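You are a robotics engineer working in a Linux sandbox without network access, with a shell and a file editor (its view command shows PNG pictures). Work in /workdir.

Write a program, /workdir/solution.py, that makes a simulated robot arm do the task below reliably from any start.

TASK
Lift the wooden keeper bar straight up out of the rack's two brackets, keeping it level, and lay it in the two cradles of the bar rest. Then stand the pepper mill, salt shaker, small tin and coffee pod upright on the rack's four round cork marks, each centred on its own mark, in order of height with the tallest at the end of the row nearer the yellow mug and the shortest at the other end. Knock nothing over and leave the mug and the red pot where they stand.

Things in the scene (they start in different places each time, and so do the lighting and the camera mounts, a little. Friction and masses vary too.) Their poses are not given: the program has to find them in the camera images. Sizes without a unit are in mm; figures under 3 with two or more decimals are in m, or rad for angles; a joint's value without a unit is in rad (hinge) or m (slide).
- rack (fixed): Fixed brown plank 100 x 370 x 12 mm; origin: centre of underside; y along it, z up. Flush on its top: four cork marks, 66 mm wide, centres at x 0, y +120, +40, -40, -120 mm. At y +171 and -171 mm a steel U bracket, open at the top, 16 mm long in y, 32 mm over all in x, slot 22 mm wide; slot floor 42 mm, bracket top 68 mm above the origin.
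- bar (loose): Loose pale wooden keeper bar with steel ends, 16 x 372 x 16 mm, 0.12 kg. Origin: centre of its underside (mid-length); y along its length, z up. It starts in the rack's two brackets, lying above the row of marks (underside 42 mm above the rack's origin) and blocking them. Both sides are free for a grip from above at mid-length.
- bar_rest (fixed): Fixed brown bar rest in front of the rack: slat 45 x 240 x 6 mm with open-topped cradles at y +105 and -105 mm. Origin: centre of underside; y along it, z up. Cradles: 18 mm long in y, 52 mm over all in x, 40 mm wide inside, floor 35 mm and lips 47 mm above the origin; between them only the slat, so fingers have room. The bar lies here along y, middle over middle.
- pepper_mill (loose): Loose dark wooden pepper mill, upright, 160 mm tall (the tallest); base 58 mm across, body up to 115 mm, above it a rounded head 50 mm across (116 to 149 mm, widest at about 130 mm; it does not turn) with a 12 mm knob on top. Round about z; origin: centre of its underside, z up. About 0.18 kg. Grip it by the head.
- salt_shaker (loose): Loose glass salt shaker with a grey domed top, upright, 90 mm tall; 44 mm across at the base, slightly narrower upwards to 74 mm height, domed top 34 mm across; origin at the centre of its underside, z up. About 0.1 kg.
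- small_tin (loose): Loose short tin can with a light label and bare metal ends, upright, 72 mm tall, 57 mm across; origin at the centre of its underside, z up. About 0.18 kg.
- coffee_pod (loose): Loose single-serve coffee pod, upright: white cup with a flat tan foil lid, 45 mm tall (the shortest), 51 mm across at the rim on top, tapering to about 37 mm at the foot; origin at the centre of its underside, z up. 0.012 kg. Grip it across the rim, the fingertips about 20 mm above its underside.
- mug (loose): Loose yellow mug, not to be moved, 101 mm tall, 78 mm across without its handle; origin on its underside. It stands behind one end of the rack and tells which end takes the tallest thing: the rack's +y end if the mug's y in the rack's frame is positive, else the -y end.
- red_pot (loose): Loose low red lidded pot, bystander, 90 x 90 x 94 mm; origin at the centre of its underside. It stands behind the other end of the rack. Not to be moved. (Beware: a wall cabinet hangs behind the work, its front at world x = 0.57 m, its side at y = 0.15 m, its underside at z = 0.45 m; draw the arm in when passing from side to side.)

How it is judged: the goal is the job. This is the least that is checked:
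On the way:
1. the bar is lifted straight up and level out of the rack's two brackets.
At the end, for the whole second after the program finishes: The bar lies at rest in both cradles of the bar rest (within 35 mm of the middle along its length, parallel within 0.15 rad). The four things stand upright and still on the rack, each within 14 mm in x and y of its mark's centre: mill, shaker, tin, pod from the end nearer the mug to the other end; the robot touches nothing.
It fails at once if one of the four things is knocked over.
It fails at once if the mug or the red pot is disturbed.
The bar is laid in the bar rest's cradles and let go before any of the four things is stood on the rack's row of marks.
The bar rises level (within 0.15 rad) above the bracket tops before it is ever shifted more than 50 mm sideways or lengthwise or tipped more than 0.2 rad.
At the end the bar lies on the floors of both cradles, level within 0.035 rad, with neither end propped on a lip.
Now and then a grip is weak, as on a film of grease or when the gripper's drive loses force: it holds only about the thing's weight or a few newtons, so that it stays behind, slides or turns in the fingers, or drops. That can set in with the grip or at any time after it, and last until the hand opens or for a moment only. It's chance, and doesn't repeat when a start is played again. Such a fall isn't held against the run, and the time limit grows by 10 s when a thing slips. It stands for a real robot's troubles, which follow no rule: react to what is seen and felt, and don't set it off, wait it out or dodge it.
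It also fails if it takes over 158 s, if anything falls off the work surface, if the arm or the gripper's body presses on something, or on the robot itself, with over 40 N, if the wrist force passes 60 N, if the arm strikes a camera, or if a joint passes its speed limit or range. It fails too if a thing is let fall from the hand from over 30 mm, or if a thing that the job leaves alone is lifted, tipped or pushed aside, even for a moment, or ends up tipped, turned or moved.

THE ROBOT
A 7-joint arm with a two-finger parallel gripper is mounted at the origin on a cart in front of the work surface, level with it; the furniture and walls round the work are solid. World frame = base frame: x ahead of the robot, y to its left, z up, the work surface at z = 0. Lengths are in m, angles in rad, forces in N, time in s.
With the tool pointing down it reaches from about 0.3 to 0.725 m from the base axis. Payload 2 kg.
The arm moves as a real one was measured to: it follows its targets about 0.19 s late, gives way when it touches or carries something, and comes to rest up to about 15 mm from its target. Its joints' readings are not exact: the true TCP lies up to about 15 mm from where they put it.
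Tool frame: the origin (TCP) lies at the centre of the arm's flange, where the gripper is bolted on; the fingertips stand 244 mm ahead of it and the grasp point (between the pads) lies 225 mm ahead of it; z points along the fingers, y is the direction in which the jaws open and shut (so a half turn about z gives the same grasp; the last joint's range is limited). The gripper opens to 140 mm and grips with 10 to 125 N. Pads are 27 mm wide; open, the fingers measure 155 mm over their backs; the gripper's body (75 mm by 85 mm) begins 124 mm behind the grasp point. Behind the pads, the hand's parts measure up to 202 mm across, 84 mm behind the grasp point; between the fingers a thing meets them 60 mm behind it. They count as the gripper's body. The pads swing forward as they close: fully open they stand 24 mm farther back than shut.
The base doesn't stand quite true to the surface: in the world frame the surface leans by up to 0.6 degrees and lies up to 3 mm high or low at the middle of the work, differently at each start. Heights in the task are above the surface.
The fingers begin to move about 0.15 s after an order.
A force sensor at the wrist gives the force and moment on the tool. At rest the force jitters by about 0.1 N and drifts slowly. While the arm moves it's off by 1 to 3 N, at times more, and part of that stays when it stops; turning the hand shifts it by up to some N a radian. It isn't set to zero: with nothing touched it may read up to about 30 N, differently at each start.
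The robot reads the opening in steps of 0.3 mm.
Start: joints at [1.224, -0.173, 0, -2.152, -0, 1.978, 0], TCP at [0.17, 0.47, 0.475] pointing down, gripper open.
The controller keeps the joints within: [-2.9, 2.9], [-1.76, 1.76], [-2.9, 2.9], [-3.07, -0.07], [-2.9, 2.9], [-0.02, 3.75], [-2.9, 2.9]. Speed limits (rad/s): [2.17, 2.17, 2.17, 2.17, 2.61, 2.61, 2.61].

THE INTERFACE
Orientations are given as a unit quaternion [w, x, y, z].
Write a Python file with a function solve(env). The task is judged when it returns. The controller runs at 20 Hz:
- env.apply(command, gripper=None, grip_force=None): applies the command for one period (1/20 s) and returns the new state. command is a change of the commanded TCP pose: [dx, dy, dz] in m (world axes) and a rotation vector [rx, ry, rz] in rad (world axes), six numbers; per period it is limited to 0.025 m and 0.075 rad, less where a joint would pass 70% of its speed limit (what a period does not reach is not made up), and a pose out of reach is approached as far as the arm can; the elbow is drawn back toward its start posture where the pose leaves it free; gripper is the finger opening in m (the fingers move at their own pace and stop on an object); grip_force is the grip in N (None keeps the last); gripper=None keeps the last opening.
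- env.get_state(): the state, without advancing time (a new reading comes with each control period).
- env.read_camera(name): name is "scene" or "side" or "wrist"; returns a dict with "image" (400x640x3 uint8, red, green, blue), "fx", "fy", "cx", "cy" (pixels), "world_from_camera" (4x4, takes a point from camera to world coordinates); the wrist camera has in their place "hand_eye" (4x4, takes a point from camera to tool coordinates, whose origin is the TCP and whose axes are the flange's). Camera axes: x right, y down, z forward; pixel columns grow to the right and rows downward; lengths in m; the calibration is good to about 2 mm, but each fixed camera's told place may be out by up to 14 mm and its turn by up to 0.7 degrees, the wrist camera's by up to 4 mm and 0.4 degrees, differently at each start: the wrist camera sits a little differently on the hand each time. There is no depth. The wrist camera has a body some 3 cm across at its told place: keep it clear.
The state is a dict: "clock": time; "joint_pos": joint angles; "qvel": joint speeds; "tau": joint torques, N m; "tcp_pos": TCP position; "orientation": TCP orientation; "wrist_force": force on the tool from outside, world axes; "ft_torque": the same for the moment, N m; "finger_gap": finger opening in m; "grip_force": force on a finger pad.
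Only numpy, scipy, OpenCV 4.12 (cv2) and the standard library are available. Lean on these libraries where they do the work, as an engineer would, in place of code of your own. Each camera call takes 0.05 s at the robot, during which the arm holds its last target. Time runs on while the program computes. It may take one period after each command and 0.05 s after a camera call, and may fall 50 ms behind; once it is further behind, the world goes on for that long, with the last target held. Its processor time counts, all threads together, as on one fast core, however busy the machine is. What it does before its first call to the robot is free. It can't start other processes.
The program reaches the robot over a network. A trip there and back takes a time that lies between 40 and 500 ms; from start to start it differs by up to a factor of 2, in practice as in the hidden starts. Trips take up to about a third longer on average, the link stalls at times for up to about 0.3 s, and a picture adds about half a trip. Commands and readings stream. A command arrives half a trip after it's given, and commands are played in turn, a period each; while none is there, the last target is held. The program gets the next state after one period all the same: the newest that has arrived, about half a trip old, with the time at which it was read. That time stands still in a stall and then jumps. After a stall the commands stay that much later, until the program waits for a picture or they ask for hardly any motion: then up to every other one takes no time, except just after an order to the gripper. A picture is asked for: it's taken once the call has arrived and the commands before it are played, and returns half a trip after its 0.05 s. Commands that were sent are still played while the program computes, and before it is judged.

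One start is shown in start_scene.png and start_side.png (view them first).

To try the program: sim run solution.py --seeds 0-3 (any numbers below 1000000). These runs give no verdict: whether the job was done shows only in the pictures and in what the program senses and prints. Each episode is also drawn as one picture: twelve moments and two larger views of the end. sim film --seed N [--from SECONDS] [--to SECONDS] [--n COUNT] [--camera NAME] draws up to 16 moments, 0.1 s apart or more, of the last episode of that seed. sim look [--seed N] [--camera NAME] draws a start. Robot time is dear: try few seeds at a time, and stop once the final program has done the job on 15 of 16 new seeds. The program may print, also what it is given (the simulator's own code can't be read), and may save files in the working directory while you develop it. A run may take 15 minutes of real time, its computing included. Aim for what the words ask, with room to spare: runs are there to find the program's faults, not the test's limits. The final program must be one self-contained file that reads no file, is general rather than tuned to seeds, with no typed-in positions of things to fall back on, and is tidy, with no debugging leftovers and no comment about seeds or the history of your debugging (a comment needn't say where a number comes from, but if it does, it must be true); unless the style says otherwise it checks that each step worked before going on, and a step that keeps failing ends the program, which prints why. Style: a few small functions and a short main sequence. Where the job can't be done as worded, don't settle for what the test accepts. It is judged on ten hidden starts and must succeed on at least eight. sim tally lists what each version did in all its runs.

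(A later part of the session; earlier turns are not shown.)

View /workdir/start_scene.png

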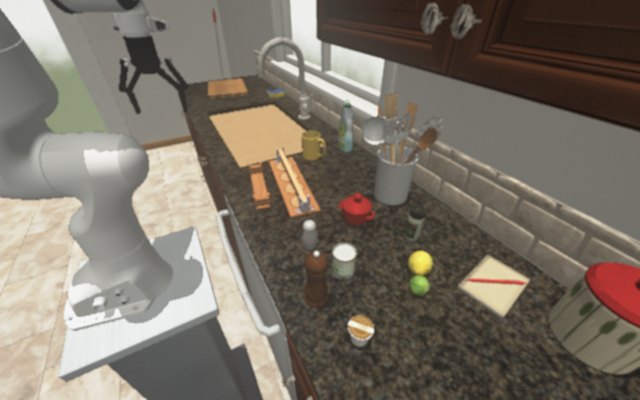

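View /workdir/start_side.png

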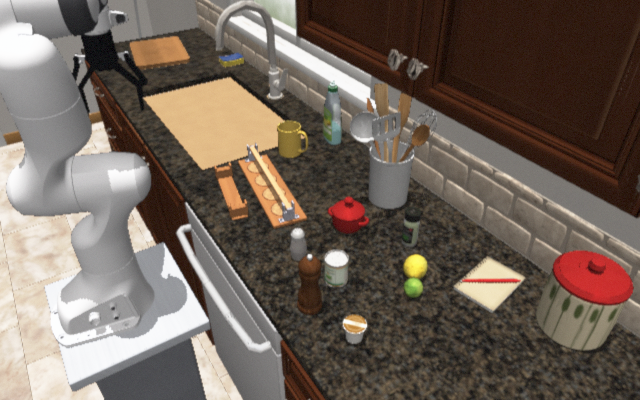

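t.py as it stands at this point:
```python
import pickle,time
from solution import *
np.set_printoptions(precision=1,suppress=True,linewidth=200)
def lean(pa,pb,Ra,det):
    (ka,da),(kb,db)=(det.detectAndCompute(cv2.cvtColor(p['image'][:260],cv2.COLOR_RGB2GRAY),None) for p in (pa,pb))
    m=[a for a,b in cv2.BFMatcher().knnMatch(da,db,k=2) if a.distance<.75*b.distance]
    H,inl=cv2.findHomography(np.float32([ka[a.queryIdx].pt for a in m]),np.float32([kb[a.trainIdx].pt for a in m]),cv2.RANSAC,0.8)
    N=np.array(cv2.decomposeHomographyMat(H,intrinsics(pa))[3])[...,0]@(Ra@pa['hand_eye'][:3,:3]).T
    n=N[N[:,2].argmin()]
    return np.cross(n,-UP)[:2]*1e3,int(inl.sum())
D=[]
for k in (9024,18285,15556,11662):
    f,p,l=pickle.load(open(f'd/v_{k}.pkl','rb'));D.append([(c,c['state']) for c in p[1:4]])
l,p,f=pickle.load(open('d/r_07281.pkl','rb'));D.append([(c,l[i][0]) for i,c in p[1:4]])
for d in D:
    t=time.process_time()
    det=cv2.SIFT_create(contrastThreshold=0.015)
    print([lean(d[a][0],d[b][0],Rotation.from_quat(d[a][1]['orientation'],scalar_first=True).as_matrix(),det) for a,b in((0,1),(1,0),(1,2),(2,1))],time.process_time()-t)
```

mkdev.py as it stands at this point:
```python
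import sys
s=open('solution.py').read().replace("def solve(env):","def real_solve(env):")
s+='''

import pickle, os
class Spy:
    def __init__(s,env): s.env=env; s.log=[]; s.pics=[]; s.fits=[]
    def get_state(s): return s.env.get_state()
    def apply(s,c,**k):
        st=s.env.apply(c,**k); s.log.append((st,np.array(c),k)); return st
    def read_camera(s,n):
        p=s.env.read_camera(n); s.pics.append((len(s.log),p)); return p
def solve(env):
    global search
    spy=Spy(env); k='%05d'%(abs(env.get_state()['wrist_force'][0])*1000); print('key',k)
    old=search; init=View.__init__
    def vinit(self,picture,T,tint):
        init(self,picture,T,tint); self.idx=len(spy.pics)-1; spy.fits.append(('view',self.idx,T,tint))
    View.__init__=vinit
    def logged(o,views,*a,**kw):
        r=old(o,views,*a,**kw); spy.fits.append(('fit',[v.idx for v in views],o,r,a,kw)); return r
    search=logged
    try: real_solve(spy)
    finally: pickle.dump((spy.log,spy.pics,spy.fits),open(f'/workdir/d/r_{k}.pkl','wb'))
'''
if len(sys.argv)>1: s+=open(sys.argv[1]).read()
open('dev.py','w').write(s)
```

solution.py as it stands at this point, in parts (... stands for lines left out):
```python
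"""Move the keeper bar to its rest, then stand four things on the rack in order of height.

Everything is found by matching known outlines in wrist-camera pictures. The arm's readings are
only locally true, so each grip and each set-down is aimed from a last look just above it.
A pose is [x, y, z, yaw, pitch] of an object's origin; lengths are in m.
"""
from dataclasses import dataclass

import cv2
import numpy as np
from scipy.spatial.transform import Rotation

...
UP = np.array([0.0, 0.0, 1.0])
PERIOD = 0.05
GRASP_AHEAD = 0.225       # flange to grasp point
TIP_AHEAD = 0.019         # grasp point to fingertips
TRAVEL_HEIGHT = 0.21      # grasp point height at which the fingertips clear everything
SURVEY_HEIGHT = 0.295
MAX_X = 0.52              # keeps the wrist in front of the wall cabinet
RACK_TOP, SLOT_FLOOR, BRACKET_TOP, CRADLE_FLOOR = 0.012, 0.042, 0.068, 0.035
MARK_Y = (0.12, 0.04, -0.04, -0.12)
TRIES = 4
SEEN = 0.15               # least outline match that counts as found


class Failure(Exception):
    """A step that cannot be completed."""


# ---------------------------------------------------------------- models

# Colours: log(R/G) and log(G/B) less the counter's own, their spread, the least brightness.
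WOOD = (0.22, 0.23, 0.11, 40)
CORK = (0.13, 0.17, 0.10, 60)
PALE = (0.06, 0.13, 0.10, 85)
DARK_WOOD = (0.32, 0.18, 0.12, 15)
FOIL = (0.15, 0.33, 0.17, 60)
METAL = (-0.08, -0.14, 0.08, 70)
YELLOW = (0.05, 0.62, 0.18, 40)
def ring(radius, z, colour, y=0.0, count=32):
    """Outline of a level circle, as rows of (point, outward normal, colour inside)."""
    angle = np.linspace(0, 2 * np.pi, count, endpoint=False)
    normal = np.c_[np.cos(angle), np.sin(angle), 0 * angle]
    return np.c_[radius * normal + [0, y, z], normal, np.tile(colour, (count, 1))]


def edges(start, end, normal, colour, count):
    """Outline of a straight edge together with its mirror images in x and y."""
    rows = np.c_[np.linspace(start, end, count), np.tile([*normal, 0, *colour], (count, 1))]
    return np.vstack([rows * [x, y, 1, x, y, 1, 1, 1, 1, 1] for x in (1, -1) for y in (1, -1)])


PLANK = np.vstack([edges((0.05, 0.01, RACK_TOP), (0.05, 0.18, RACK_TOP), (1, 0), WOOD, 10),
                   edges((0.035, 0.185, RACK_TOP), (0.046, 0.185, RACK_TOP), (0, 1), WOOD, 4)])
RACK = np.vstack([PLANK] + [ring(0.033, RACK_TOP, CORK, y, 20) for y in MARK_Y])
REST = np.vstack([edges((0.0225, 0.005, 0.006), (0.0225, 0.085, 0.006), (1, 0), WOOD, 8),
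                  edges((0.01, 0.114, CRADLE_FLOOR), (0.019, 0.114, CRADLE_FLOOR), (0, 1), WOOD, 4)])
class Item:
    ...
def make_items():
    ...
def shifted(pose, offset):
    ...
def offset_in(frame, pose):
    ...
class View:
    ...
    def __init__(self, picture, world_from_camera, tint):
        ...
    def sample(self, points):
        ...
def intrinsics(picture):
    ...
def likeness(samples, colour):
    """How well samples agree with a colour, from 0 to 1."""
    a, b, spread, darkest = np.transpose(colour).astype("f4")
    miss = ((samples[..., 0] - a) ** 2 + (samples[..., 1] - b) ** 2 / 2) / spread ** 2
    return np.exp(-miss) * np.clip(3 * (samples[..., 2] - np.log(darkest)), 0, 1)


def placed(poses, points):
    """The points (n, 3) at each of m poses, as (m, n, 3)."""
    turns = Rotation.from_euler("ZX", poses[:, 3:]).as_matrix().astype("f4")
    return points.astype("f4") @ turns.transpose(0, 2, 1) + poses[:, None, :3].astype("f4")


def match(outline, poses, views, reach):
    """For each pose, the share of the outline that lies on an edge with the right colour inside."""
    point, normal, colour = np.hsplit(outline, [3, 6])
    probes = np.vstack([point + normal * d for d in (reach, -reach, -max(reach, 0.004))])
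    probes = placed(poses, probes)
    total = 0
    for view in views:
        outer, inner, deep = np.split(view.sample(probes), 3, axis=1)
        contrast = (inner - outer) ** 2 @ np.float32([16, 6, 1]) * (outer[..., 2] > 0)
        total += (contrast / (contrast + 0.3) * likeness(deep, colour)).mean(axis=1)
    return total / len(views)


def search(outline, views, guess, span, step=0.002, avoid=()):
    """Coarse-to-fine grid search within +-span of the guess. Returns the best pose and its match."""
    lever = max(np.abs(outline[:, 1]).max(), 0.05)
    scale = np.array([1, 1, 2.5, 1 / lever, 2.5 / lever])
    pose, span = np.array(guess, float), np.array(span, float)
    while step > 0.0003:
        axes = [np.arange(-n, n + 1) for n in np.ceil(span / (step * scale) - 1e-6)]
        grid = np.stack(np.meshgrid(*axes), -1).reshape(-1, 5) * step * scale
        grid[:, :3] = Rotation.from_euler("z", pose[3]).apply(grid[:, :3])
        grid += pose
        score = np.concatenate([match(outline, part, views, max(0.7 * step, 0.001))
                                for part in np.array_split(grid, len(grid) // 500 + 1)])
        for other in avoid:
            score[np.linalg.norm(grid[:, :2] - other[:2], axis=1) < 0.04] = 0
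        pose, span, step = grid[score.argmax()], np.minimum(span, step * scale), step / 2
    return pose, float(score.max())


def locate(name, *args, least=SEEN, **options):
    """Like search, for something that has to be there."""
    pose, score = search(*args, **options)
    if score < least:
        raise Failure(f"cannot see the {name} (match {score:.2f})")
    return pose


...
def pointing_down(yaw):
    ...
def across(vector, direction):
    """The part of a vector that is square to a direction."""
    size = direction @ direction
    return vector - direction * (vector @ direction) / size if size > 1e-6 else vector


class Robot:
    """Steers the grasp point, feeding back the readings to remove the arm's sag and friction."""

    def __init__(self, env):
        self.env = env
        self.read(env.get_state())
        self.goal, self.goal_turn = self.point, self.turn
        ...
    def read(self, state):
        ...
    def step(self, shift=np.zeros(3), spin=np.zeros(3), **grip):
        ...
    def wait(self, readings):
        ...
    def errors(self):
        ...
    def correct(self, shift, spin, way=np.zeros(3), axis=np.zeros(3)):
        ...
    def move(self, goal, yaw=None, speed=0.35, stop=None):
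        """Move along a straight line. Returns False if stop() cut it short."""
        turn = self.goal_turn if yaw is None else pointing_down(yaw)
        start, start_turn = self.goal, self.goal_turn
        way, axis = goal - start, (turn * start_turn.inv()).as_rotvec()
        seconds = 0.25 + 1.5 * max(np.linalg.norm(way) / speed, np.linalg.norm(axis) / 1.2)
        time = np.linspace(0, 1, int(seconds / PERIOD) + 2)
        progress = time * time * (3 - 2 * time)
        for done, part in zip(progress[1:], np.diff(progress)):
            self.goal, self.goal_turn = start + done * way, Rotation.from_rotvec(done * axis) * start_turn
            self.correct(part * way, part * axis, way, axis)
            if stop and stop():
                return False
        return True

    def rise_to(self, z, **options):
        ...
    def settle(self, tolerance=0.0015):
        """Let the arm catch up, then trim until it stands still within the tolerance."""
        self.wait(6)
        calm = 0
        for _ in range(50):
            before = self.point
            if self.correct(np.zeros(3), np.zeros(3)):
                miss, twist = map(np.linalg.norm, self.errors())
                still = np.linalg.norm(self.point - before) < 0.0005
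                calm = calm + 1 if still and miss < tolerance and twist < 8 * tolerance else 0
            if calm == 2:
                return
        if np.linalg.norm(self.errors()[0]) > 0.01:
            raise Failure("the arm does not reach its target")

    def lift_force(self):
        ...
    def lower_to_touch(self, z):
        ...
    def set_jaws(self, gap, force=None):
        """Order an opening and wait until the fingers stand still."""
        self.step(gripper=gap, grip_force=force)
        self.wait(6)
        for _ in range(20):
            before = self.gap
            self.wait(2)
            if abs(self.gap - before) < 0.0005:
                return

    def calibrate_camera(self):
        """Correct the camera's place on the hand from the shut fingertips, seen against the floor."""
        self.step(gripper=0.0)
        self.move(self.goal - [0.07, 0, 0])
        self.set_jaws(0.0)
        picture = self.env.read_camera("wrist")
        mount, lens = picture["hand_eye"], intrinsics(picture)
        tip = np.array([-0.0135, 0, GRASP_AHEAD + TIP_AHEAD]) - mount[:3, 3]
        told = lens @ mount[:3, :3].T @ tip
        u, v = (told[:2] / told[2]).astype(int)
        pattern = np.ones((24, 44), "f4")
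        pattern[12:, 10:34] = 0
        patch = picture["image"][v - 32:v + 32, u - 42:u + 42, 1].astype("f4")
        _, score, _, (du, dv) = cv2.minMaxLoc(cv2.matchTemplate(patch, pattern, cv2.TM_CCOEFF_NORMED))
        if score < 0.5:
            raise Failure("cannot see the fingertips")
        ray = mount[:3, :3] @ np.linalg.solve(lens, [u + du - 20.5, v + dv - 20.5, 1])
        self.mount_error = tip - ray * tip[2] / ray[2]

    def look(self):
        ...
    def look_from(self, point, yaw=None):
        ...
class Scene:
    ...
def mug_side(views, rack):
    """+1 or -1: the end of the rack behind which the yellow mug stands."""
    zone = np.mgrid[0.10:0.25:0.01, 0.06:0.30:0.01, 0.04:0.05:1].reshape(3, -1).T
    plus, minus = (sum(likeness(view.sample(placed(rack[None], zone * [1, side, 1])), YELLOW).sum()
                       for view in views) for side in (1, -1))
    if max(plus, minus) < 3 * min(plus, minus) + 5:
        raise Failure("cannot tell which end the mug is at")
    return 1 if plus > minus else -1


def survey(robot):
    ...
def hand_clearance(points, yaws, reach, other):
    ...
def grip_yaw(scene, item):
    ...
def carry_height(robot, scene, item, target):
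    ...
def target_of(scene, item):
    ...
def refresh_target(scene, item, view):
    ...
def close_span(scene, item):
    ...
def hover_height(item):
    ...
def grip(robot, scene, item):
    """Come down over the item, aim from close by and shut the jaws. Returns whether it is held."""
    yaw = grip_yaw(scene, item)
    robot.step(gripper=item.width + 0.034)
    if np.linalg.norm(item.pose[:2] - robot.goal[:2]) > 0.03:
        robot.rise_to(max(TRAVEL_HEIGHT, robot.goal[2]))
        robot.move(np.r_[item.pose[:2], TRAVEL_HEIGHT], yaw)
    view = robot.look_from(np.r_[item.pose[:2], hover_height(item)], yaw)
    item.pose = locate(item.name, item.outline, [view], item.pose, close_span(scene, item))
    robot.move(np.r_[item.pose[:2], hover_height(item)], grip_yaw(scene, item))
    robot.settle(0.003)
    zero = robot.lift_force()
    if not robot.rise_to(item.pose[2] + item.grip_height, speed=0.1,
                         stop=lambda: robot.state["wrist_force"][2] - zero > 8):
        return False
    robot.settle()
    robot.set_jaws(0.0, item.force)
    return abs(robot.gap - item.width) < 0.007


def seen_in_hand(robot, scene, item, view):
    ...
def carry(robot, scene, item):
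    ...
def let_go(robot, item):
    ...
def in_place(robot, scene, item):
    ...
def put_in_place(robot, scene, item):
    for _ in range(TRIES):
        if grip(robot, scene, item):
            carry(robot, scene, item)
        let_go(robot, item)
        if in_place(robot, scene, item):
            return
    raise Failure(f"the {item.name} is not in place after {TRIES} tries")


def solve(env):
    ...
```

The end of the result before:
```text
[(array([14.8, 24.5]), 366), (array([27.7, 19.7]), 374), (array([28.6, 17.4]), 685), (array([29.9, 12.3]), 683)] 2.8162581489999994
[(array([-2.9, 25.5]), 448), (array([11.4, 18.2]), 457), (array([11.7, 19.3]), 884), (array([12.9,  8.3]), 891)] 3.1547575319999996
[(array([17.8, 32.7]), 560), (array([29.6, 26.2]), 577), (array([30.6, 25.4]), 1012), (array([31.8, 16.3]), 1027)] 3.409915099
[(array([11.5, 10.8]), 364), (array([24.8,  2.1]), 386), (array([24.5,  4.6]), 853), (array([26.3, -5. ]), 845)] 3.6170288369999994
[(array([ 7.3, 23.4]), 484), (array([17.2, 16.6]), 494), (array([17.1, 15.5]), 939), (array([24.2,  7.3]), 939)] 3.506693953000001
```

```bash
cd /workdir; cat > t.py <<'E'
import pickle,time,solution
from solution import *
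np.set_printoptions(precision=4,suppress=True,linewidth=200)
log,pics,fits=pickle.load(open('d/r_07281.pkl','rb'))
V={f[1]:View(pics[f[1]][1],f[2],f[3]) for f in fits if f[0]=='view'}
bar,things=make_items()
for f in fits:
    if f[0]=='fit' and len(f[2])==len(bar.outline) and f[1][0]>3:
        t=time.process_time()
        p,s=search(bar.outline,[V[f[1][0]]],f[3][0]+[0,0,-.006,0,0.02],[.002,0,.02,.01,.12])
        print(f[1],p-f[3][0],s,time.process_time()-t)
        print('   ',[round(float(match(bar.outline,(f[3][0]+[0,0,dz,0,0])[None],[V[f[1][0]]],.0006)[0]),3) for dz in np.arange(-.02,.021,.005)])
for i in (13,18,8):
  for th in things:
    print(i,th.name,search(th.outline,[V[i]],[.5,.22,.022,0,0],[.12,.15,0,0,0],.004), search(th.outline,[V[i]],[.5,.22,.022,0,0],[.12,.15,0,0,0],.004,avoid=[np.array([.565,.314]),np.array([.533,.24])]))
for nf in (600,1200):
    t=time.process_time();cv2.SIFT_create(nf,contrastThreshold=0.015).detectAndCompute(pics[2][1]['image'][:260],None);print(time.process_time()-t)
E
OMP_NUM_THREADS=1 python3 t.py
```

```text
[4] [ 0.      0.      0.0077  0.     -0.0741] 0.19335851073265076 0.060543712999999943
    [0.099, 0.11, 0.104, 0.115, 0.106, 0.105, 0.1, 0.083, 0.073]
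[5] [ 0.0005 -0.0002 -0.0235  0.0027 -0.1278] 0.15416879951953888 0.06450592
    [0.091, 0.088, 0.086, 0.084, 0.083, 0.071, 0.062, 0.054, 0.051]
[6] [ 0.0005 -0.0002 -0.0147  0.0027 -0.1077] 0.15772788226604462 0.05840945399999997
    [0.073, 0.08, 0.079, 0.081, 0.083, 0.07, 0.065, 0.05, 0.053]
[7] [ 0.      0.     -0.006  -0.0027 -0.0942] 0.3158801794052124 0.06598461599999994
    [0.158, 0.198, 0.221, 0.243, 0.241, 0.211, 0.198, 0.167, 0.142]
[8] [ 0.      0.     -0.0023 -0.0027 -0.0741] 0.3343997001647949 0.05383119400000003
    [0.136, 0.166, 0.187, 0.205, 0.217, 0.194, 0.189, 0.166, 0.139]
13 pepper mill (array([0.5595, 0.2965, 0.022 , 0.    , 0.    ]), 0.16274556517601013) (array([0.5   , 0.2745, 0.022 , 0.    , 0.    ]), 0.06900593638420105)
13 salt shaker (array([0.5685, 0.3275, 0.022 , 0.    , 0.    ]), 0.2872968316078186) (array([0.5715, 0.3535, 0.022 , 0.    , 0.    ]), 0.10990002751350403)
13 small tin (array([0.585 , 0.3485, 0.022 , 0.    , 0.    ]), 0.15243946015834808) (array([0.5605, 0.3565, 0.022 , 0.    , 0.    ]), 0.1575036644935608)
13 coffee pod (array([0.5635, 0.3135, 0.022 , 0.    , 0.    ]), 0.43814313411712646) (array([0.53  , 0.2925, 0.022 , 0.    , 0.    ]), 0.17798151075839996)
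18 pepper mill (array([0.529 , 0.2735, 0.022 , 0.    , 0.    ]), 0.15856920182704926) (array([0.537 , 0.2805, 0.022 , 0.    , 0.    ]), 0.11721804738044739)
18 salt shaker (array([0.565, 0.332, 0.022, 0.   , 0.   ]), 0.24042019248008728) (array([0.5515, 0.276 , 0.022 , 0.    , 0.    ]), 0.06792546063661575)
18 small tin (array([0.532 , 0.2395, 0.022 , 0.    , 0.    ]), 0.438589870929718) (array([0.5315, 0.341 , 0.022 , 0.    , 0.    ]), 0.09698108583688736)
18 coffee pod (array([0.563 , 0.3115, 0.022 , 0.    , 0.    ]), 0.38084715604782104) (array([0.444 , 0.2995, 0.022 , 0.    , 0.    ]), 0.17200450599193573)
8 pepper mill (array([0.4925, 0.29  , 0.022 , 0.    , 0.    ]), 0.1460438221693039) (array([0.4925, 0.29  , 0.022 , 0.    , 0.    ]), 0.1460438221693039)
8 salt shaker (array([0.5365, 0.331 , 0.022 , 0.    , 0.    ]), 0.23543165624141693) (array([0.5265, 0.325 , 0.022 , 0.    , 0.    ]), 0.053979985415935516)
8 small tin (array([0.563, 0.314, 0.022, 0.   , 0.   ]), 0.15926288068294525) (array([0.5375, 0.3455, 0.022 , 0.    , 0.    ]), 0.1356046050786972)
8 coffee pod (array([0.4455, 0.341 , 0.022 , 0.    , 0.    ]), 0.1385309249162674) (array([0.4455, 0.341 , 0.022 , 0.    , 0.    ]), 0.1385309249162674)
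0.1506500420000001
0.16880311499999978
```

```bash
cd /workdir; cat > solution.py <<'E'
"""Move the keeper bar to its rest, then stand four things on the rack in order of height.

Everything is found by matching known outlines in wrist-camera pictures. The arm's readings are
only locally true, so each grip and each set-down is aimed from a last look just above it.
A pose is [x, y, z, yaw, pitch] of an object's origin; lengths are in m.
"""
from dataclasses import dataclass

import cv2
import numpy as np
from scipy.spatial.transform import Rotation

cv2.setNumThreads(1)

UP, ZERO = np.array([0.0, 0.0, 1.0]), np.zeros(3)
PERIOD = 0.05
GRASP_AHEAD = 0.225       # flange to grasp point
TIP_AHEAD = 0.019         # grasp point to fingertips
TRAVEL_HEIGHT = 0.215     # of the grasp point: the fingertips clear everything
SURVEY_HEIGHT = 0.295
SURVEY_STOPS = ((0.47, 0.25, -0.2), (0.45, -0.12, 0.1), (0.45, -0.28, 0.1))     # x, y, yaw
RACK_TOP, SLOT_FLOOR, BRACKET_TOP, CRADLE_FLOOR = 0.012, 0.042, 0.068, 0.035
MARK_Y, BRACKET_Y, CRADLE_Y = (0.12, 0.04, -0.04, -0.12), 0.171, 0.105
TRIES = 4


class Failure(Exception):
    """A step that cannot be completed."""


# ---------------------------------------------------------------- models

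# Colours: log(R/G) and log(G/B) less the counter's own, their spread, the least brightness.
WOOD = (0.22, 0.23, 0.11, 40)
CORK = (0.13, 0.17, 0.10, 60)
PALE = (0.06, 0.13, 0.10, 70)
DARK_WOOD = (0.32, 0.18, 0.12, 15)
FOIL = (0.15, 0.33, 0.17, 60)
METAL = (-0.08, -0.14, 0.08, 70)
YELLOW = (0.05, 0.62, 0.18, 40)


def ring(radius, z, colour, y=0.0, count=32):
    """Outline of a level circle, as rows of (point, outward normal, colour inside)."""
    angle = np.linspace(0, 2 * np.pi, count, endpoint=False)
    normal = np.c_[np.cos(angle), np.sin(angle), 0 * angle]
    return np.c_[radius * normal + [0, y, z], normal, np.tile(colour, (count, 1))]


def edges(start, end, normal, colour, count):
    """Outline of a straight edge together with its mirror images in x and y."""
    rows = np.c_[np.linspace(start, end, count), np.tile([*normal, 0, *colour], (count, 1))]
    return np.vstack([rows * [x, y, 1, x, y, 1, 1, 1, 1, 1] for x in (1, -1) for y in (1, -1)])


PLANK = np.vstack([edges((0.05, 0.01, RACK_TOP), (0.05, 0.18, RACK_TOP), (1, 0), WOOD, 10),
                   edges((0.035, 0.185, RACK_TOP), (0.046, 0.185, RACK_TOP), (0, 1), WOOD, 4)])
RACK = np.vstack([PLANK] + [ring(0.033, RACK_TOP, CORK, y, 20) for y in MARK_Y])
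REST = np.vstack([edges((0.0225, 0.005, 0.006), (0.0225, 0.085, 0.006), (1, 0), WOOD, 8),
                  edges((0.01, 0.114, CRADLE_FLOOR), (0.019, 0.114, CRADLE_FLOOR), (0, 1), WOOD, 4)])
BAR = np.vstack([edges((0.008, 0.004, 0.016), (0.008, 0.165, 0.016), (1, 0), PALE, 16),
                 edges((0.001, 0.186, 0.016), (0.005, 0.186, 0.016), (0, 1), METAL, 2)])
MILL = np.vstack([ring(0.025, 0.130, DARK_WOOD), ring(0.006, 0.154, METAL, count=12)])


@dataclass(eq=False)
class Item:
    name: str
    outline: np.ndarray
    height: float
    width: float          # at the widest
    gap: float            # the opening that is read while it is held
    grip_height: float    # of the grasp point above the underside
    force: float
    pose: np.ndarray = None
    mark: float = None    # its y on the rack


@dataclass
class Scene:
    rack: np.ndarray
    rest: np.ndarray
    bar: Item
    things: list


def make_things():
    """From the tallest to the shortest."""
    return [Item("pepper mill", MILL, 0.160, 0.058, 0.049, 0.133, 50),
            Item("salt shaker", ring(0.017, 0.077, METAL), 0.090, 0.044, 0.035, 0.060, 40),
            Item("small tin", ring(0.0285, 0.072, METAL), 0.072, 0.057, 0.056, 0.041, 40),
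            Item("coffee pod", ring(0.0255, 0.045, FOIL), 0.045, 0.051, 0.049, 0.037, 15)]


def shifted(pose, offset):
    """The pose moved by an offset given in its own level axes."""
    return np.r_[pose[:3] + Rotation.from_euler("z", pose[3]).apply(offset), pose[3:]]


def offset_in(frame, pose):
    return Rotation.from_euler("z", -frame[3]).apply(pose[:3] - frame[:3])


def placed(poses, points):
    """The points (n, 3) at each of m poses, as (m, n, 3)."""
    turns = Rotation.from_euler("ZX", poses[:, 3:]).as_matrix().astype("f4")
    return points.astype("f4") @ turns.transpose(0, 2, 1) + poses[:, None, :3].astype("f4")


# ---------------------------------------------------------------- vision

def intrinsics(picture):
    return np.array([[picture["fx"], 0, picture["cx"]], [0, picture["fy"], picture["cy"]], [0, 0, 1]])


def colour_maps(picture):
    """Two colour ratios, which shadows leave alone, and the brightness, all as logarithms."""
    red, green, blue = cv2.split(np.log(cv2.GaussianBlur(picture["image"].astype("f4"), (0, 0), 0.7) + 6))
    return cv2.merge([red - green, green - blue, (red + green + blue) / 3])


class View:
    """A picture that can be sampled at points of the world."""

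    def __init__(self, picture, world_from_camera, tint):
        self.maps = colour_maps(picture) - np.float32([*tint, 0])
        self.matrix = (intrinsics(picture) @ np.linalg.inv(world_from_camera)[:3]).astype("f4")

    def sample(self, points):
        uvw = points @ self.matrix[:, :3].T + self.matrix[:, 3]
        return cv2.remap(self.maps, uvw[..., :2] / uvw[..., 2:], None, cv2.INTER_LINEAR)


def likeness(samples, colour):
    """How well samples agree with a colour, from 0 to 1."""
    a, b, spread, darkest = np.transpose(colour).astype("f4")
    miss = ((samples[..., 0] - a) ** 2 + (samples[..., 1] - b) ** 2 / 2) / spread ** 2
    return np.exp(-miss) * np.clip(3 * (samples[..., 2] - np.log(darkest)), 0, 1)


def match(outline, poses, views, reach):
    """For each pose, the share of the outline that lies on an edge with the right colour inside."""
    point, normal, colour = np.hsplit(outline, [3, 6])
    probes = placed(poses, np.vstack([point + normal * d for d in (reach, -reach, -max(reach, 0.004))]))
    total = 0
    for view in views:
        outer, inner, deep = np.split(view.sample(probes), 3, axis=1)
        in_picture = outer[..., 2] > 0
        contrast = (inner - outer) ** 2 @ np.float32([16, 6, 1]) * in_picture
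        total += (contrast / (contrast + 0.3) * likeness(deep, colour)).mean(axis=1)
    return total / len(views)


def search(outline, views, guess, span, step=0.002, avoid=()):
    """Coarse-to-fine grid search within +-span of the guess. Returns the best pose and its match."""
    lever = max(np.abs(outline[:, 1]).max(), 0.05)
    scale = np.array([1, 1, 2.5, 1 / lever, 2.5 / lever])
    pose, span = np.array(guess, float), np.array(span, float)
    while step > 0.0003:
        axes = [np.arange(-n, n + 1) for n in np.ceil(span / (step * scale) - 1e-6)]
        grid = np.stack(np.meshgrid(*axes), -1).reshape(-1, 5) * step * scale
        grid[:, :3] = Rotation.from_euler("z", pose[3]).apply(grid[:, :3])
        grid += pose
        score = np.concatenate([match(outline, part, views, max(0.7 * step, 0.001))
                                for part in np.array_split(grid, len(grid) // 500 + 1)])
        for other in avoid:
            score[np.linalg.norm(grid[:, :2] - other[:2], axis=1) < 0.04] = 0
        pose, span, step = grid[score.argmax()], np.minimum(span, step * scale), step / 2
    return pose, float(score.max())


def locate(name, *args, least=0.1, **options):
    """Like search, for something that has to be there."""
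    pose, score = search(*args, **options)
    if score < least:
        raise Failure(f"cannot see the {name} (match {score:.2f})")
    return pose


def mount_error(picture):
    """How far the camera sits from its told place, from the shut fingertips on a light ground."""
    mount, lens = picture["hand_eye"], intrinsics(picture)
    tip = np.array([-0.0135, 0, GRASP_AHEAD + TIP_AHEAD]) - mount[:3, 3]
    told = lens @ mount[:3, :3].T @ tip
    u, v = (told[:2] / told[2]).astype(int)
    pattern = np.ones((24, 44), "f4")
    pattern[12:, 10:34] = 0
    patch = picture["image"][v - 32:v + 32, u - 42:u + 42, 1].astype("f4")
    _, score, _, (du, dv) = cv2.minMaxLoc(cv2.matchTemplate(patch, pattern, cv2.TM_CCOEFF_NORMED))
    if score < 0.5:
        raise Failure("cannot see the fingertips")
    ray = mount[:3, :3] @ np.linalg.solve(lens, [u + du - 20.5, v + dv - 20.5, 1])
    return tip - ray * tip[2] / ray[2]


def hand_leans(pictures):
    """For each picture, the turn that makes the counter level, from its homography to a neighbour."""
    sift = cv2.SIFT_create(1500, contrastThreshold=0.015)
    features = [sift.detectAndCompute(picture["image"][:260], None) for picture in pictures]
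    leans = []
    for i, picture in enumerate(pictures):
        (here, ours), (there, theirs) = features[i], features[abs(i - 1)]
        pairs = np.float32([(here[best.queryIdx].pt, there[best.trainIdx].pt)
                            for best, second in cv2.BFMatcher().knnMatch(ours, theirs, k=2)
                            if best.distance < 0.75 * second.distance])
        if len(pairs) < 30:
            raise Failure("cannot make out the counter")
        homography, _ = cv2.findHomography(pairs[:, 0], pairs[:, 1], cv2.RANSAC, 0.8)
        normals = np.array(cv2.decomposeHomographyMat(homography, intrinsics(picture))[3])[..., 0]
        normals = told_turn(picture["state"]).apply(normals @ picture["hand_eye"][:3, :3].T)
        leans.append(np.cross(UP, normals[normals[:, 2].argmin()]))
    if np.abs(leans).max() > 0.08:
        raise Failure("the counter does not look level")
    return leans


# ---------------------------------------------------------------- robot

def told_turn(state):
    return Rotation.from_quat(state["orientation"], scalar_first=True)


def bearing(state):
    return np.arctan2(state["tcp_pos"][1], state["tcp_pos"][0])


def across(vector, direction):
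    """The part of a vector that is square to a direction."""
    size = direction @ direction
    return vector - direction * (vector @ direction) / size if size > 1e-6 else vector


class Robot:
    """Steers the grasp point, feeding back the readings to remove the arm's sag and friction."""

    def __init__(self, env):
        self.env = env
        self.mount_error = self.tint = None
        self.leans = np.zeros((1, 4))     # rows of (bearing, turn from the told to the true hand)
        self.read(env.get_state())
        self.fresh = True
        self.goal, self.goal_turn = self.point, self.turn

    def true_turn(self, state):
        lean = [np.interp(bearing(state), self.leans[:, 0], column) for column in self.leans[:, 1:].T]
        return Rotation.from_rotvec(lean) * told_turn(state)

    def read(self, state):
        self.state, self.gap, self.force = state, state["finger_gap"], state["wrist_force"]
        self.turn = self.true_turn(state)
        self.point = state["tcp_pos"] + self.turn.apply(GRASP_AHEAD * UP)
        self.yaw = np.arctan2(*self.turn.as_matrix()[1::-1, 0])

    def step(self, shift=ZERO, spin=ZERO, **grip):
        """Run one period, shifting the grasp point and turning the hand about it."""
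        clock = self.state["clock"]
        swing = np.cross(spin, self.goal_turn.apply(GRASP_AHEAD * UP))
        self.read(self.env.apply(np.r_[shift - swing, spin], **grip))
        self.fresh = self.state["clock"] > clock

    def wait(self, readings):
        while readings:
            self.step()
            readings -= self.fresh

    def errors(self):
        return self.goal - self.point, (self.goal_turn * self.turn.inv()).as_rotvec()

    def advance(self, shift, spin=ZERO):
        """Move the goal on by one period's step, and trim the errors that lie across it."""
        self.goal, self.goal_turn = self.goal + shift, Rotation.from_rotvec(spin) * self.goal_turn
        miss, twist = self.errors()
        gain = 0.08 * self.fresh
        self.step(shift + gain * np.clip(across(miss, 1e3 * shift), -0.006, 0.006),
                  spin + gain * np.clip(across(twist, 1e3 * spin), -0.02, 0.02))

    def move(self, goal, yaw=None, speed=0.45, stop=lambda: False):
        """Move along a straight line. Returns False if stop() cut it short."""
        turn = self.goal_turn if yaw is None else Rotation.from_euler("xz", [np.pi, yaw])
        way, axis = goal - self.goal, (turn * self.goal_turn.inv()).as_rotvec()
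        seconds = 0.15 + 1.5 * max(np.linalg.norm(way) / speed, np.linalg.norm(axis) / 1.2)
        time = np.linspace(0, 1, int(seconds / PERIOD) + 2)
        for part in np.diff(time * time * (3 - 2 * time)):
            self.advance(part * way, part * axis)
            if stop():
                return False
        return True

    def to_height(self, z, **options):
        return self.move(np.r_[self.goal[:2], z], **options)

    def come_to_rest(self):
        self.wait(6)
        for _ in range(20):
            before = self.point
            self.wait(1)
            if np.linalg.norm(self.point - before) < 0.0004:
                return

    def settle(self, tolerance=0.002):
        """Let the arm catch up, and make up what it falls short by."""
        for _ in range(4):
            self.come_to_rest()
            miss, twist = self.errors()
            if np.linalg.norm(miss) < tolerance and np.linalg.norm(twist) < 8 * tolerance:
                return
            self.step(miss, twist)
        if np.linalg.norm(miss) > 0.01:
            raise Failure("the arm does not reach its target")

    def lower_to_touch(self, z):
        """From rest, go down until the load meets something, at about height z."""
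        zero = self.force[2]
        touched = not self.to_height(min(z + 0.008, self.goal[2]), speed=0.12,
                                     stop=lambda: self.force[2] - zero > 7)
        while not touched:
            if self.goal[2] < z - 0.03:
                raise Failure("felt nothing to set the load on")
            self.advance(-0.0012 * UP) if self.fresh else self.step()
            touched = self.force[2] - zero > 4
        self.to_height(max(self.point[2] - 0.002, self.goal[2]))

    def set_jaws(self, gap, force=None):
        """Order an opening and wait until the fingers stand still."""
        self.step(gripper=gap, grip_force=force)
        self.wait(6)
        for _ in range(20):
            before = self.gap
            self.wait(2)
            if abs(self.gap - before) < 0.0005:
                return

    def picture(self):
        self.come_to_rest()
        return dict(self.env.read_camera("wrist"), state=self.state)

    def view_of(self, picture):
        hand, mount = np.eye(4), picture["hand_eye"].copy()
        hand[:3, :3], hand[:3, 3] = self.true_turn(picture["state"]).as_matrix(), picture["state"]["tcp_pos"]
        mount[:3, 3] += self.mount_error
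        return View(picture, hand @ mount, self.tint)

    def look(self):
        return self.view_of(self.picture())

    def pictures_from(self, stops):
        """A picture from high above each (x, y, yaw), with the fingers shut to keep them out of it."""
        pictures = []
        for x, y, yaw in stops:
            self.move(np.array([x, y, SURVEY_HEIGHT]), yaw)
            pictures.append(self.picture())
        return pictures


# ---------------------------------------------------------------- finding things

def calibrate(robot):
    """Scan the counter and work out the camera's mount, its tint and the hand's lean. Returns the views."""
    robot.step(gripper=0.0)
    robot.move(robot.goal - [0.08, 0, 0], speed=0.2)     # brings the floor behind the fingertips
    robot.mount_error = mount_error(robot.picture())
    pictures = robot.pictures_from(SURVEY_STOPS)
    robot.tint = np.median(colour_maps(pictures[-1])[20:200:2, ::4, :2], axis=(0, 1))
    robot.leans = np.array(sorted([bearing(picture["state"]), *lean]
                                  for picture, lean in zip(pictures, hand_leans(pictures))))
    return [robot.view_of(picture) for picture in pictures]


def mug_side(views, rack):
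    """+1 or -1: the end of the rack behind which the yellow mug stands."""
    zone = np.mgrid[0.10:0.25:0.01, 0.06:0.30:0.01, 0.04:0.05:1].reshape(3, -1).T
    plus, minus = (sum(likeness(view.sample(placed(rack[None], zone * [1, side, 1])), YELLOW).sum()
                       for view in views) for side in (1, -1))
    print('mug', plus, minus)  #DBG
    if max(plus, minus) < 3 * min(plus, minus) + 5:
        raise Failure("cannot tell which end the mug is at")
    return 1 if plus > minus else -1


def brackets(rack):
    return [shifted(rack, [0, y, 0]) for y in (BRACKET_Y, -BRACKET_Y)]


def survey(views):
    """Search the left part of the scan for the rack, rest and bar, and the right part for the things."""
    left, right = views[:1], views[1:]
    rack = locate("rack", PLANK, left, [0.49, 0.23, 0, 0, 0], [0.1, 0.15, 0, 0.7, 0], 0.012)
    rack = locate("rack", RACK, left, rack, [0.004, 0.004, 0.02, 0.02, 0], 0.004)
    rest = locate("bar rest", REST, left, shifted(rack, [-0.13, 0, 0]), [0.06, 0.07, 0, 0.35, 0], 0.008)
    bar = Item("bar", BAR, 0.016, 0.016, 0.014, 0.007, 60)
    bar.pose = locate("bar", BAR, left, shifted(rack, SLOT_FLOOR * UP), [0.004, 0.012, 0, 0.02, 0], least=0.07)
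    things, taken = make_things(), brackets(rack)
    for thing in sorted(things, key=lambda thing: -thing.width):
        thing.pose = locate(thing.name, thing.outline, right, [0.43, -0.2, rack[2], 0, 0],
                            [0.14, 0.25, 0, 0, 0], 0.005, avoid=taken)
        taken.append(thing.pose)
    side = mug_side(views, rack)
    for thing, y in zip(things, MARK_Y):
        thing.mark = side * y
    return Scene(rack, rest, bar, things)


def near_search(scene, item, view, guess):
    """Search a close view, which shows neither of the bar's ends, right round the guess."""
    span = [0.014, 0, 0, 0.04, 0] if item is scene.bar else [0.016, 0.016, 0, 0, 0]
    return search(item.outline, [view], guess, span)


def sighted(scene, item, view):
    """Update the item's pose from a close view. Returns whether it is where it was thought to be."""
    pose, score = near_search(scene, item, view, item.pose)
    print('  sighted', item.name, pose - item.pose, round(score, 2))  #DBG
    if score > (0.09 if item is scene.bar else 0.2):
        item.pose = pose
        return True
    return False


def on_rack(scene, pose):
    return np.all(np.abs(offset_in(scene.rack, pose)[:2]) < [0.05, 0.185])


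def find_again(robot, scene, item):
    """Search from high up for an item that is not where it was thought to be."""
    robot.to_height(TRAVEL_HEIGHT + 0.03)
    robot.step(gripper=0.0)
    y = item.pose[1]
    views = [robot.view_of(p) for p in robot.pictures_from([(0.42, y - 0.04, 0.1), (0.47, y + 0.04, 0.1)])]
    if item is scene.bar:
        guess = np.r_[item.pose[:2], scene.rack[2] + 0.035, item.pose[3], 0]
        pose = locate("bar", BAR, views, guess, [0.07, 0, 0.035, 0.3, 0.15], 0.005, least=0.07)
        item.pose = locate("bar", BAR, views, pose, [0.006, 0.05, 0.005, 0.02, 0.03], 0.003)
    else:
        taken = brackets(scene.rack) + [other.pose for other in scene.things if other is not item]
        guess = np.r_[item.pose[:2], scene.rack[2] + RACK_TOP / 2, 0, 0]
        item.pose = locate(f"{item.name} standing upright", item.outline, views, guess,
                           [0.1, 0.15, 0, 0, 0], 0.004, avoid=taken, least=0.15)
        item.pose[2] = scene.rack[2] + RACK_TOP * on_rack(scene, item.pose)
    print('  found again', item.pose)  #DBG


def target_of(scene, item):
    if item is scene.bar:
        return shifted(scene.rest, CRADLE_FLOOR * UP)
    return shifted(scene.rack, [0, item.mark, RACK_TOP])


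def measure_target(scene, item, view):
    if item is scene.bar:
        scene.rest = locate("bar rest", REST, [view], scene.rest, [0.009, 0.009, 0, 0.02, 0], 0.003)
    else:
        scene.rack = locate("rack", RACK, [view], scene.rack, [0.009, 0.009, 0, 0.01, 0], 0.003, least=0.04)
    return target_of(scene, item)


def on_target(scene, item, tolerance):
    target = target_of(scene, item)
    sideways, lengthwise, up = np.abs(offset_in(target, item.pose))
    print(item.name, 'off by', offset_in(target, item.pose), item.pose[3:] - target[3:])  #DBG
    if item is scene.bar:
        at_cradle = sideways + CRADLE_Y * abs(item.pose[3] - target[3])
        return at_cradle < 0.011 and lengthwise < 0.02 and up < 0.01
    return max(sideways, lengthwise) < tolerance


# ---------------------------------------------------------------- moving things

def hand_clearance(points, yaws, reach, other):
    """The room between another thing and a line that reaches that far each way along the jaws."""
    x, y = (other.pose[:2] - points).T
    along, beside = np.abs(y * np.cos(yaws) - x * np.sin(yaws)), x * np.cos(yaws) + y * np.sin(yaws)
    return np.hypot(np.maximum(along - reach, 0), beside) - other.width / 2


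def grip_yaw(scene, item):
    """The hand's yaw for a grip: clear of the neighbours, and else square to the rack."""
    if item is scene.bar:
        return item.pose[3] + np.pi / 2
    square = scene.rack[3] + np.pi / 2
    if on_rack(scene, item.pose):
        return square
    yaws = np.arange(0.2, 2.0, 0.05)
    room = np.min([hand_clearance(item.pose[:2], yaws, 0.075, other)
                   for other in scene.things if other is not item], axis=0)
    return yaws[np.argmax(np.minimum(room, 0.055) - 0.002 * np.abs(yaws - square))]


def hover_height(item):
    return item.pose[2] + max(item.height + TIP_AHEAD + 0.025, 0.09)


def carry_heights(robot, scene, item):
    """The grasp point's lowest safe heights on the way to the target and right above it."""
    target = target_of(scene, item)
    points = np.linspace(item.pose[:2], target[:2], 40)
    yaws = np.linspace(robot.yaw, target[3] + np.pi / 2, 40)
    tops = [other.pose[2] + other.height for other in scene.things if other is not item
            and hand_clearance(points, yaws, 0.03, other).min() < item.width / 2 + 0.015]
    brackets_top = scene.rack[2] + BRACKET_TOP
    above = item.grip_height + (0.035 if item is scene.bar else 0.022)
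    return max(tops + [brackets_top]) + above, brackets_top + above


def grip(robot, scene, item):
    """Come down over the item, aim from close by and shut the jaws. Returns whether it is held."""
    yaw = grip_yaw(scene, item)
    robot.step(gripper=item.width + 0.034)
    if np.linalg.norm(item.pose[:2] - robot.goal[:2]) > 0.02:
        robot.to_height(max(scene.rack[2] + TRAVEL_HEIGHT, robot.goal[2]))
        robot.move(np.r_[item.pose[:2], scene.rack[2] + TRAVEL_HEIGHT], yaw)
    robot.move(np.r_[item.pose[:2], hover_height(item)], yaw, speed=0.3)
    if not sighted(scene, item, robot.look()):
        return False
    zero = robot.force[2]
    robot.move(np.r_[item.pose[:2], hover_height(item)], grip_yaw(scene, item))
    z = max(item.pose[2] + item.grip_height, scene.rack[2] + TIP_AHEAD + 0.005)
    if not robot.to_height(z, speed=0.12, stop=lambda: robot.force[2] - zero > 8):
        return False
    robot.settle()
    robot.set_jaws(0.0, item.force)
    print('  gap', robot.gap, robot.state['grip_force'], robot.state['clock'])  #DBG
    return abs(robot.gap - item.gap) < 0.007


def pose_in_hand(robot, scene, item, view):
    """Where the held item appears, if it hangs at the height at which it was gripped."""
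    guess = np.r_[robot.point - item.grip_height * UP, robot.yaw - np.pi / 2, 0]
    return near_search(scene, item, view, guess)[0]


def seat(robot, scene, item):
    """How the item sits in the hand, scaled so that a change by more than 1 means it has slipped."""
    view = robot.look()
    pose = pose_in_hand(robot, scene, item, view)
    if item is scene.bar:
        pose, _ = search(BAR, [view], pose, [0, 0, 0.03, 0, 0.25])
        return np.array([(pose[2] - robot.point[2]) / 0.02, pose[4] / 0.08])
    return (pose[:2] - robot.point[:2]) / 0.0035


def lift(robot, scene, item, height, lost):
    """Lift straight up, checking early and at the top that the item comes along."""
    gripped = seat(robot, scene, item)
    for z, speed in ((robot.goal[2] + 0.018, 0.06), (height, 0.2)):
        if not robot.to_height(z, speed=speed, stop=lost):
            return False
        change = seat(robot, scene, item) - gripped
        print('  seat', change, robot.gap, robot.state['grip_force'])  #DBG
        if np.linalg.norm(change) > 1 or lost():
            return False
    return True


def carry(robot, scene, item):
    """Take the held item to its target and lower it there. Returns False if it slips on the way."""
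    gap, target = robot.gap, target_of(scene, item)
    high, low = carry_heights(robot, scene, item)

    def lost():
        return robot.gap < gap - 0.006

    if not lift(robot, scene, item, high, lost):
        return False
    arrived = (robot.move(np.r_[target[:2], high], target[3] + np.pi / 2, speed=0.3, stop=lost)
               and robot.to_height(low, speed=0.2, stop=lost))
    item.pose[:2] = robot.point[:2]
    if not arrived:
        return False
    view = robot.look()
    if lost():
        return False
    target, pose = measure_target(scene, item, view), pose_in_hand(robot, scene, item, view)
    item.pose, z = target, target[2] + item.grip_height
    robot.move(np.r_[robot.point[:2] + target[:2] - pose[:2], low], robot.yaw + target[3] - pose[3])
    zero = robot.force[2]
    if robot.to_height(z + 0.02, speed=0.15, stop=lambda: lost() or robot.force[2] - zero > 7):
        robot.settle()
    return not lost()


def let_go(robot, item):
    """Lower whatever is in the hand on to what is below it, open and draw back."""
    robot.step()
    if robot.state["grip_force"] > 0 and robot.gap > 0.005:
        robot.lower_to_touch(item.pose[2] + item.grip_height)
        print('  touch', robot.point[2] - item.pose[2] - item.grip_height, robot.errors())  #DBG
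    robot.set_jaws(item.width + 0.03)
    robot.to_height(max(hover_height(item), robot.goal[2]), speed=0.25)


def put_in_place(robot, scene, item):
    for _ in range(TRIES):
        arrived = grip(robot, scene, item) and carry(robot, scene, item)
        if not arrived:
            print(f"the {item.name} was missed or has slipped")
            robot.come_to_rest()
        let_go(robot, item)
        view = robot.look()
        if not sighted(scene, item, view):
            find_again(robot, scene, item)
        elif arrived:
            measure_target(scene, item, view)
        print(robot.state['clock'], end=' ')  #DBG
        if on_target(scene, item, 0.007):
            return
    raise Failure(f"the {item.name} is not in place after {TRIES} tries")


def misplaced(robot, scene):
    """Look over the finished work from above. Returns the items that are not on their targets."""
    robot.to_height(scene.rack[2] + TRAVEL_HEIGHT)
    robot.step(gripper=0.0)
    view = robot.view_of(robot.pictures_from([(0.47, scene.rack[1] + 0.03, scene.rack[3])])[0])
    measure_target(scene, scene.bar, view)
    measure_target(scene, scene.things[0], view)
    items = [scene.bar] + scene.things
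    for item in items:
        if not sighted(scene, item, view):
            find_again(robot, scene, item)
    return [item for item in items if not on_target(scene, item, 0.01)]


def solve(env):
    np.set_printoptions(precision=4, suppress=True)  #DBG
    robot = Robot(env)
    try:
        scene = survey(calibrate(robot))
        print(robot.leans[:, 1:3].ravel(), robot.mount_error, scene.rack)  #DBG
        to_do = [scene.bar] + sorted(scene.things, key=lambda thing: -thing.mark)     # far mark first
        for _ in range(2):
            for item in to_do:
                put_in_place(robot, scene, item)
            to_do = misplaced(robot, scene)
            if not to_do:
                print("done")
                return
        raise Failure("still out of place: " + ", ".join(item.name for item in to_do))
    except Failure as why:
        print("stopped:", why)
E
mv solution.py work.py; sed -i "s/open('solution.py')/open('work.py')/" mkdev.py; sed -i 's/from solution/from work/' show.py
python3 - <<'E'
s=open('/workdir/mkdev.py').read()
s=s.replace("self.idx=len(spy.pics)-1;","self.idx=[i for i,(_,p) in enumerate(spy.pics) if p['image'] is picture['image']][0];")
open('/workdir/mkdev.py','w').write(s)
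E
python3 mkdev.py; sim run dev.py --seeds 0,14
```

```text
seed 0: ran (45.89 s, 0.47 s of it while the program computed)
  peaks (forces smoothed over 0.04 s; joint_speed as a share of its limit): {'wrist_N': 15.16, 'joint_speed': 0.38}
  printed:
    key 07281
    mug 0.52513313 115.84685
    [0.0228 0.0063 0.0156 0.0155 0.0051 0.0211] [-0.002   0.0022  0.    ] [ 0.5037  0.201   0.0087 -0.4041  0.    ]
      sighted bar [-0.0005  0.0002  0.      0.0054  0.    ] 0.16
      gap 0.013271999999999999 61.598060131073 13.7417
      seat [-0.125   1.1761] 0.013271999999999999 61.19679093360901
    the bar was missed or has slipped
      touch 0.0018970843473539714 (array([-0.0019,  0.0019, -0.0021]), array([0.0064, 0.0061, 0.001 ]))
      sighted bar [ 0.0028 -0.0012  0.      0.      0.    ] 0.13
    18.3417 bar off by [ 0.1216 -0.0052  0.007 ] [0.0799 0.    ]
      sighted bar [-0.0005  0.0002  0.      0.      0.    ] 0.14
      gap 0.013271999999999999 61.76826596260071 21.6583
      seat [0.125  1.0081] 0.013271999999999999 61.602598428726196
    the bar was missed or has slipped
      touch 0.0012561781546635556 (array([ 0.0025,  0.0009, -0.002 ]), array([-0.0013, -0.0056, -0.0004]))
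      sighted bar [-0.0018  0.0008  0.     -0.0027  0.    ] 0.16
    27.2167 bar off by [ 0.1191 -0.0054  0.007 ] [0.0772 0.    ]
      sighted bar [0. 0. 0. 0. 0.] 0.15
      gap 0.013271999999999999 61.824177503585815 31.0917
      seat [0.0625 1.0921] 0.013271999999999999 61.525923013687134
    the bar was missed or has slipped
      touch 0.0016381552122269874 (array([ 0.0013,  0.0006, -0.002 ]), array([-0.0024, -0.0002,  0.0024]))
      sighted bar [-0.0005  0.0002  0.     -0.0027  0.    ] 0.16
    36.2667 bar off by [ 0.1186 -0.0055  0.007 ] [0.0746 0.    ]
      sighted bar [-0.0005  0.0002  0.     -0.0027  0.    ] 0.14
      gap 0.013271999999999999 61.732048988342285 39.5833
      seat [-0.3125  1.7641] 0.013271999999999999 61.61620616912842
    the bar was missed or has slipped
      touch 0.0012306737094676381 (array([ 0.0018,  0.0019, -0.002 ]), array([ 0.0032, -0.005 ,  0.    ]))
      sighted bar [-0.0009  0.0004  0.      0.0027  0.    ] 0.15
    44.4083 bar off by [ 0.1171 -0.0056  0.007 ] [0.0746 0.    ]
    stopped: the bar is not in place after 4 tries
seed 14: ran (49.0 s, 0.62 s of it while the program computed)
  peaks (forces smoothed over 0.04 s; joint_speed as a share of its limit): {'wrist_N': 17.27, 'joint_speed': 0.38}
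  printed:
    key 09024
    mug 1.43975 108.86792
    [0.0312 0.0088 0.0219 0.0153 0.014  0.0252] [-0.0014  0.0022  0.    ] [ 0.5058  0.2096  0.0013 -0.152   0.    ]
      sighted bar [ 0.002  -0.0003  0.      0.0027  0.    ] 0.2
      gap 0.013588 61.97346210479736 14.0
      seat [ 0.5625 -0.42  ] 0.013588 61.76112771034241
      seat [0.3125 2.9402] 0.013588 61.76441788673401
    the bar was missed or has slipped
      touch 0.01808745967540125 (array([0.0036, 0.0018, 0.0066]), array([ 0.0096, -0.0131,  0.0056]))
      sighted bar [-0.002   0.0003  0.      0.      0.    ] 0.18
    19.9333 bar off by [0.1197 0.005  0.007 ] [0.0756 0.    ]
      sighted bar [-0.0005  0.0001  0.      0.      0.    ] 0.18
      gap 0.013588 61.073927879333496 24.1417
      seat [-0.1875  0.336 ] 0.015799999999999998 3.377964198589325
      seat [-0.6875  3.4442] 0.0 0.0
    the bar was missed or has slipped
      sighted bar [ 0.002  -0.0003  0.      0.      0.    ] 0.18
    28.6667 bar off by [0.1212 0.0051 0.007 ] [0.0756 0.    ]
      sighted bar [0. 0. 0. 0. 0.] 0.18
      gap 0.013588 61.77520394325256 32.1917
      seat [ 0.0625 -0.9241] 0.013588 61.62255048751831
      seat [-0.0625  2.4362] 0.013588 61.624324321746826
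    the bar was missed or has slipped
      touch 0.02677751020559911 (array([ 0.0032,  0.0017, -0.002 ]), array([ 0.003 , -0.0089, -0.0001]))
      sighted bar [ 0.003  -0.0004  0.     -0.0027  0.    ] 0.18
    38.0667 bar off by [0.1242 0.0054 0.007 ] [0.0729 0.    ]
      sighted bar [0.     0.     0.     0.0027 0.    ] 0.18
      gap 0.013588 61.71368479728699 41.3
      seat [-0.375  0.756] 0.013588 61.5057098865509
      seat [-0.0625  3.1082] 0.013588 61.5139102935791
    the bar was missed or has slipped
      touch 0.016602538860682234 (array([0.006 , 0.0022, 0.0032]), array([ 0.0075, -0.0183,  0.0018]))
      sighted bar [ 0.001  -0.0001  0.      0.      0.    ] 0.19
    47.475 bar off by [0.1252 0.0054 0.007 ] [0.0756 0.    ]
    stopped: the bar is not in place after 4 tries
seed 0 drawn, picture: /workdir/pics/film_11_0.png
seed 14 drawn, picture: /workdir/pics/film_11_14.png
2 run
```

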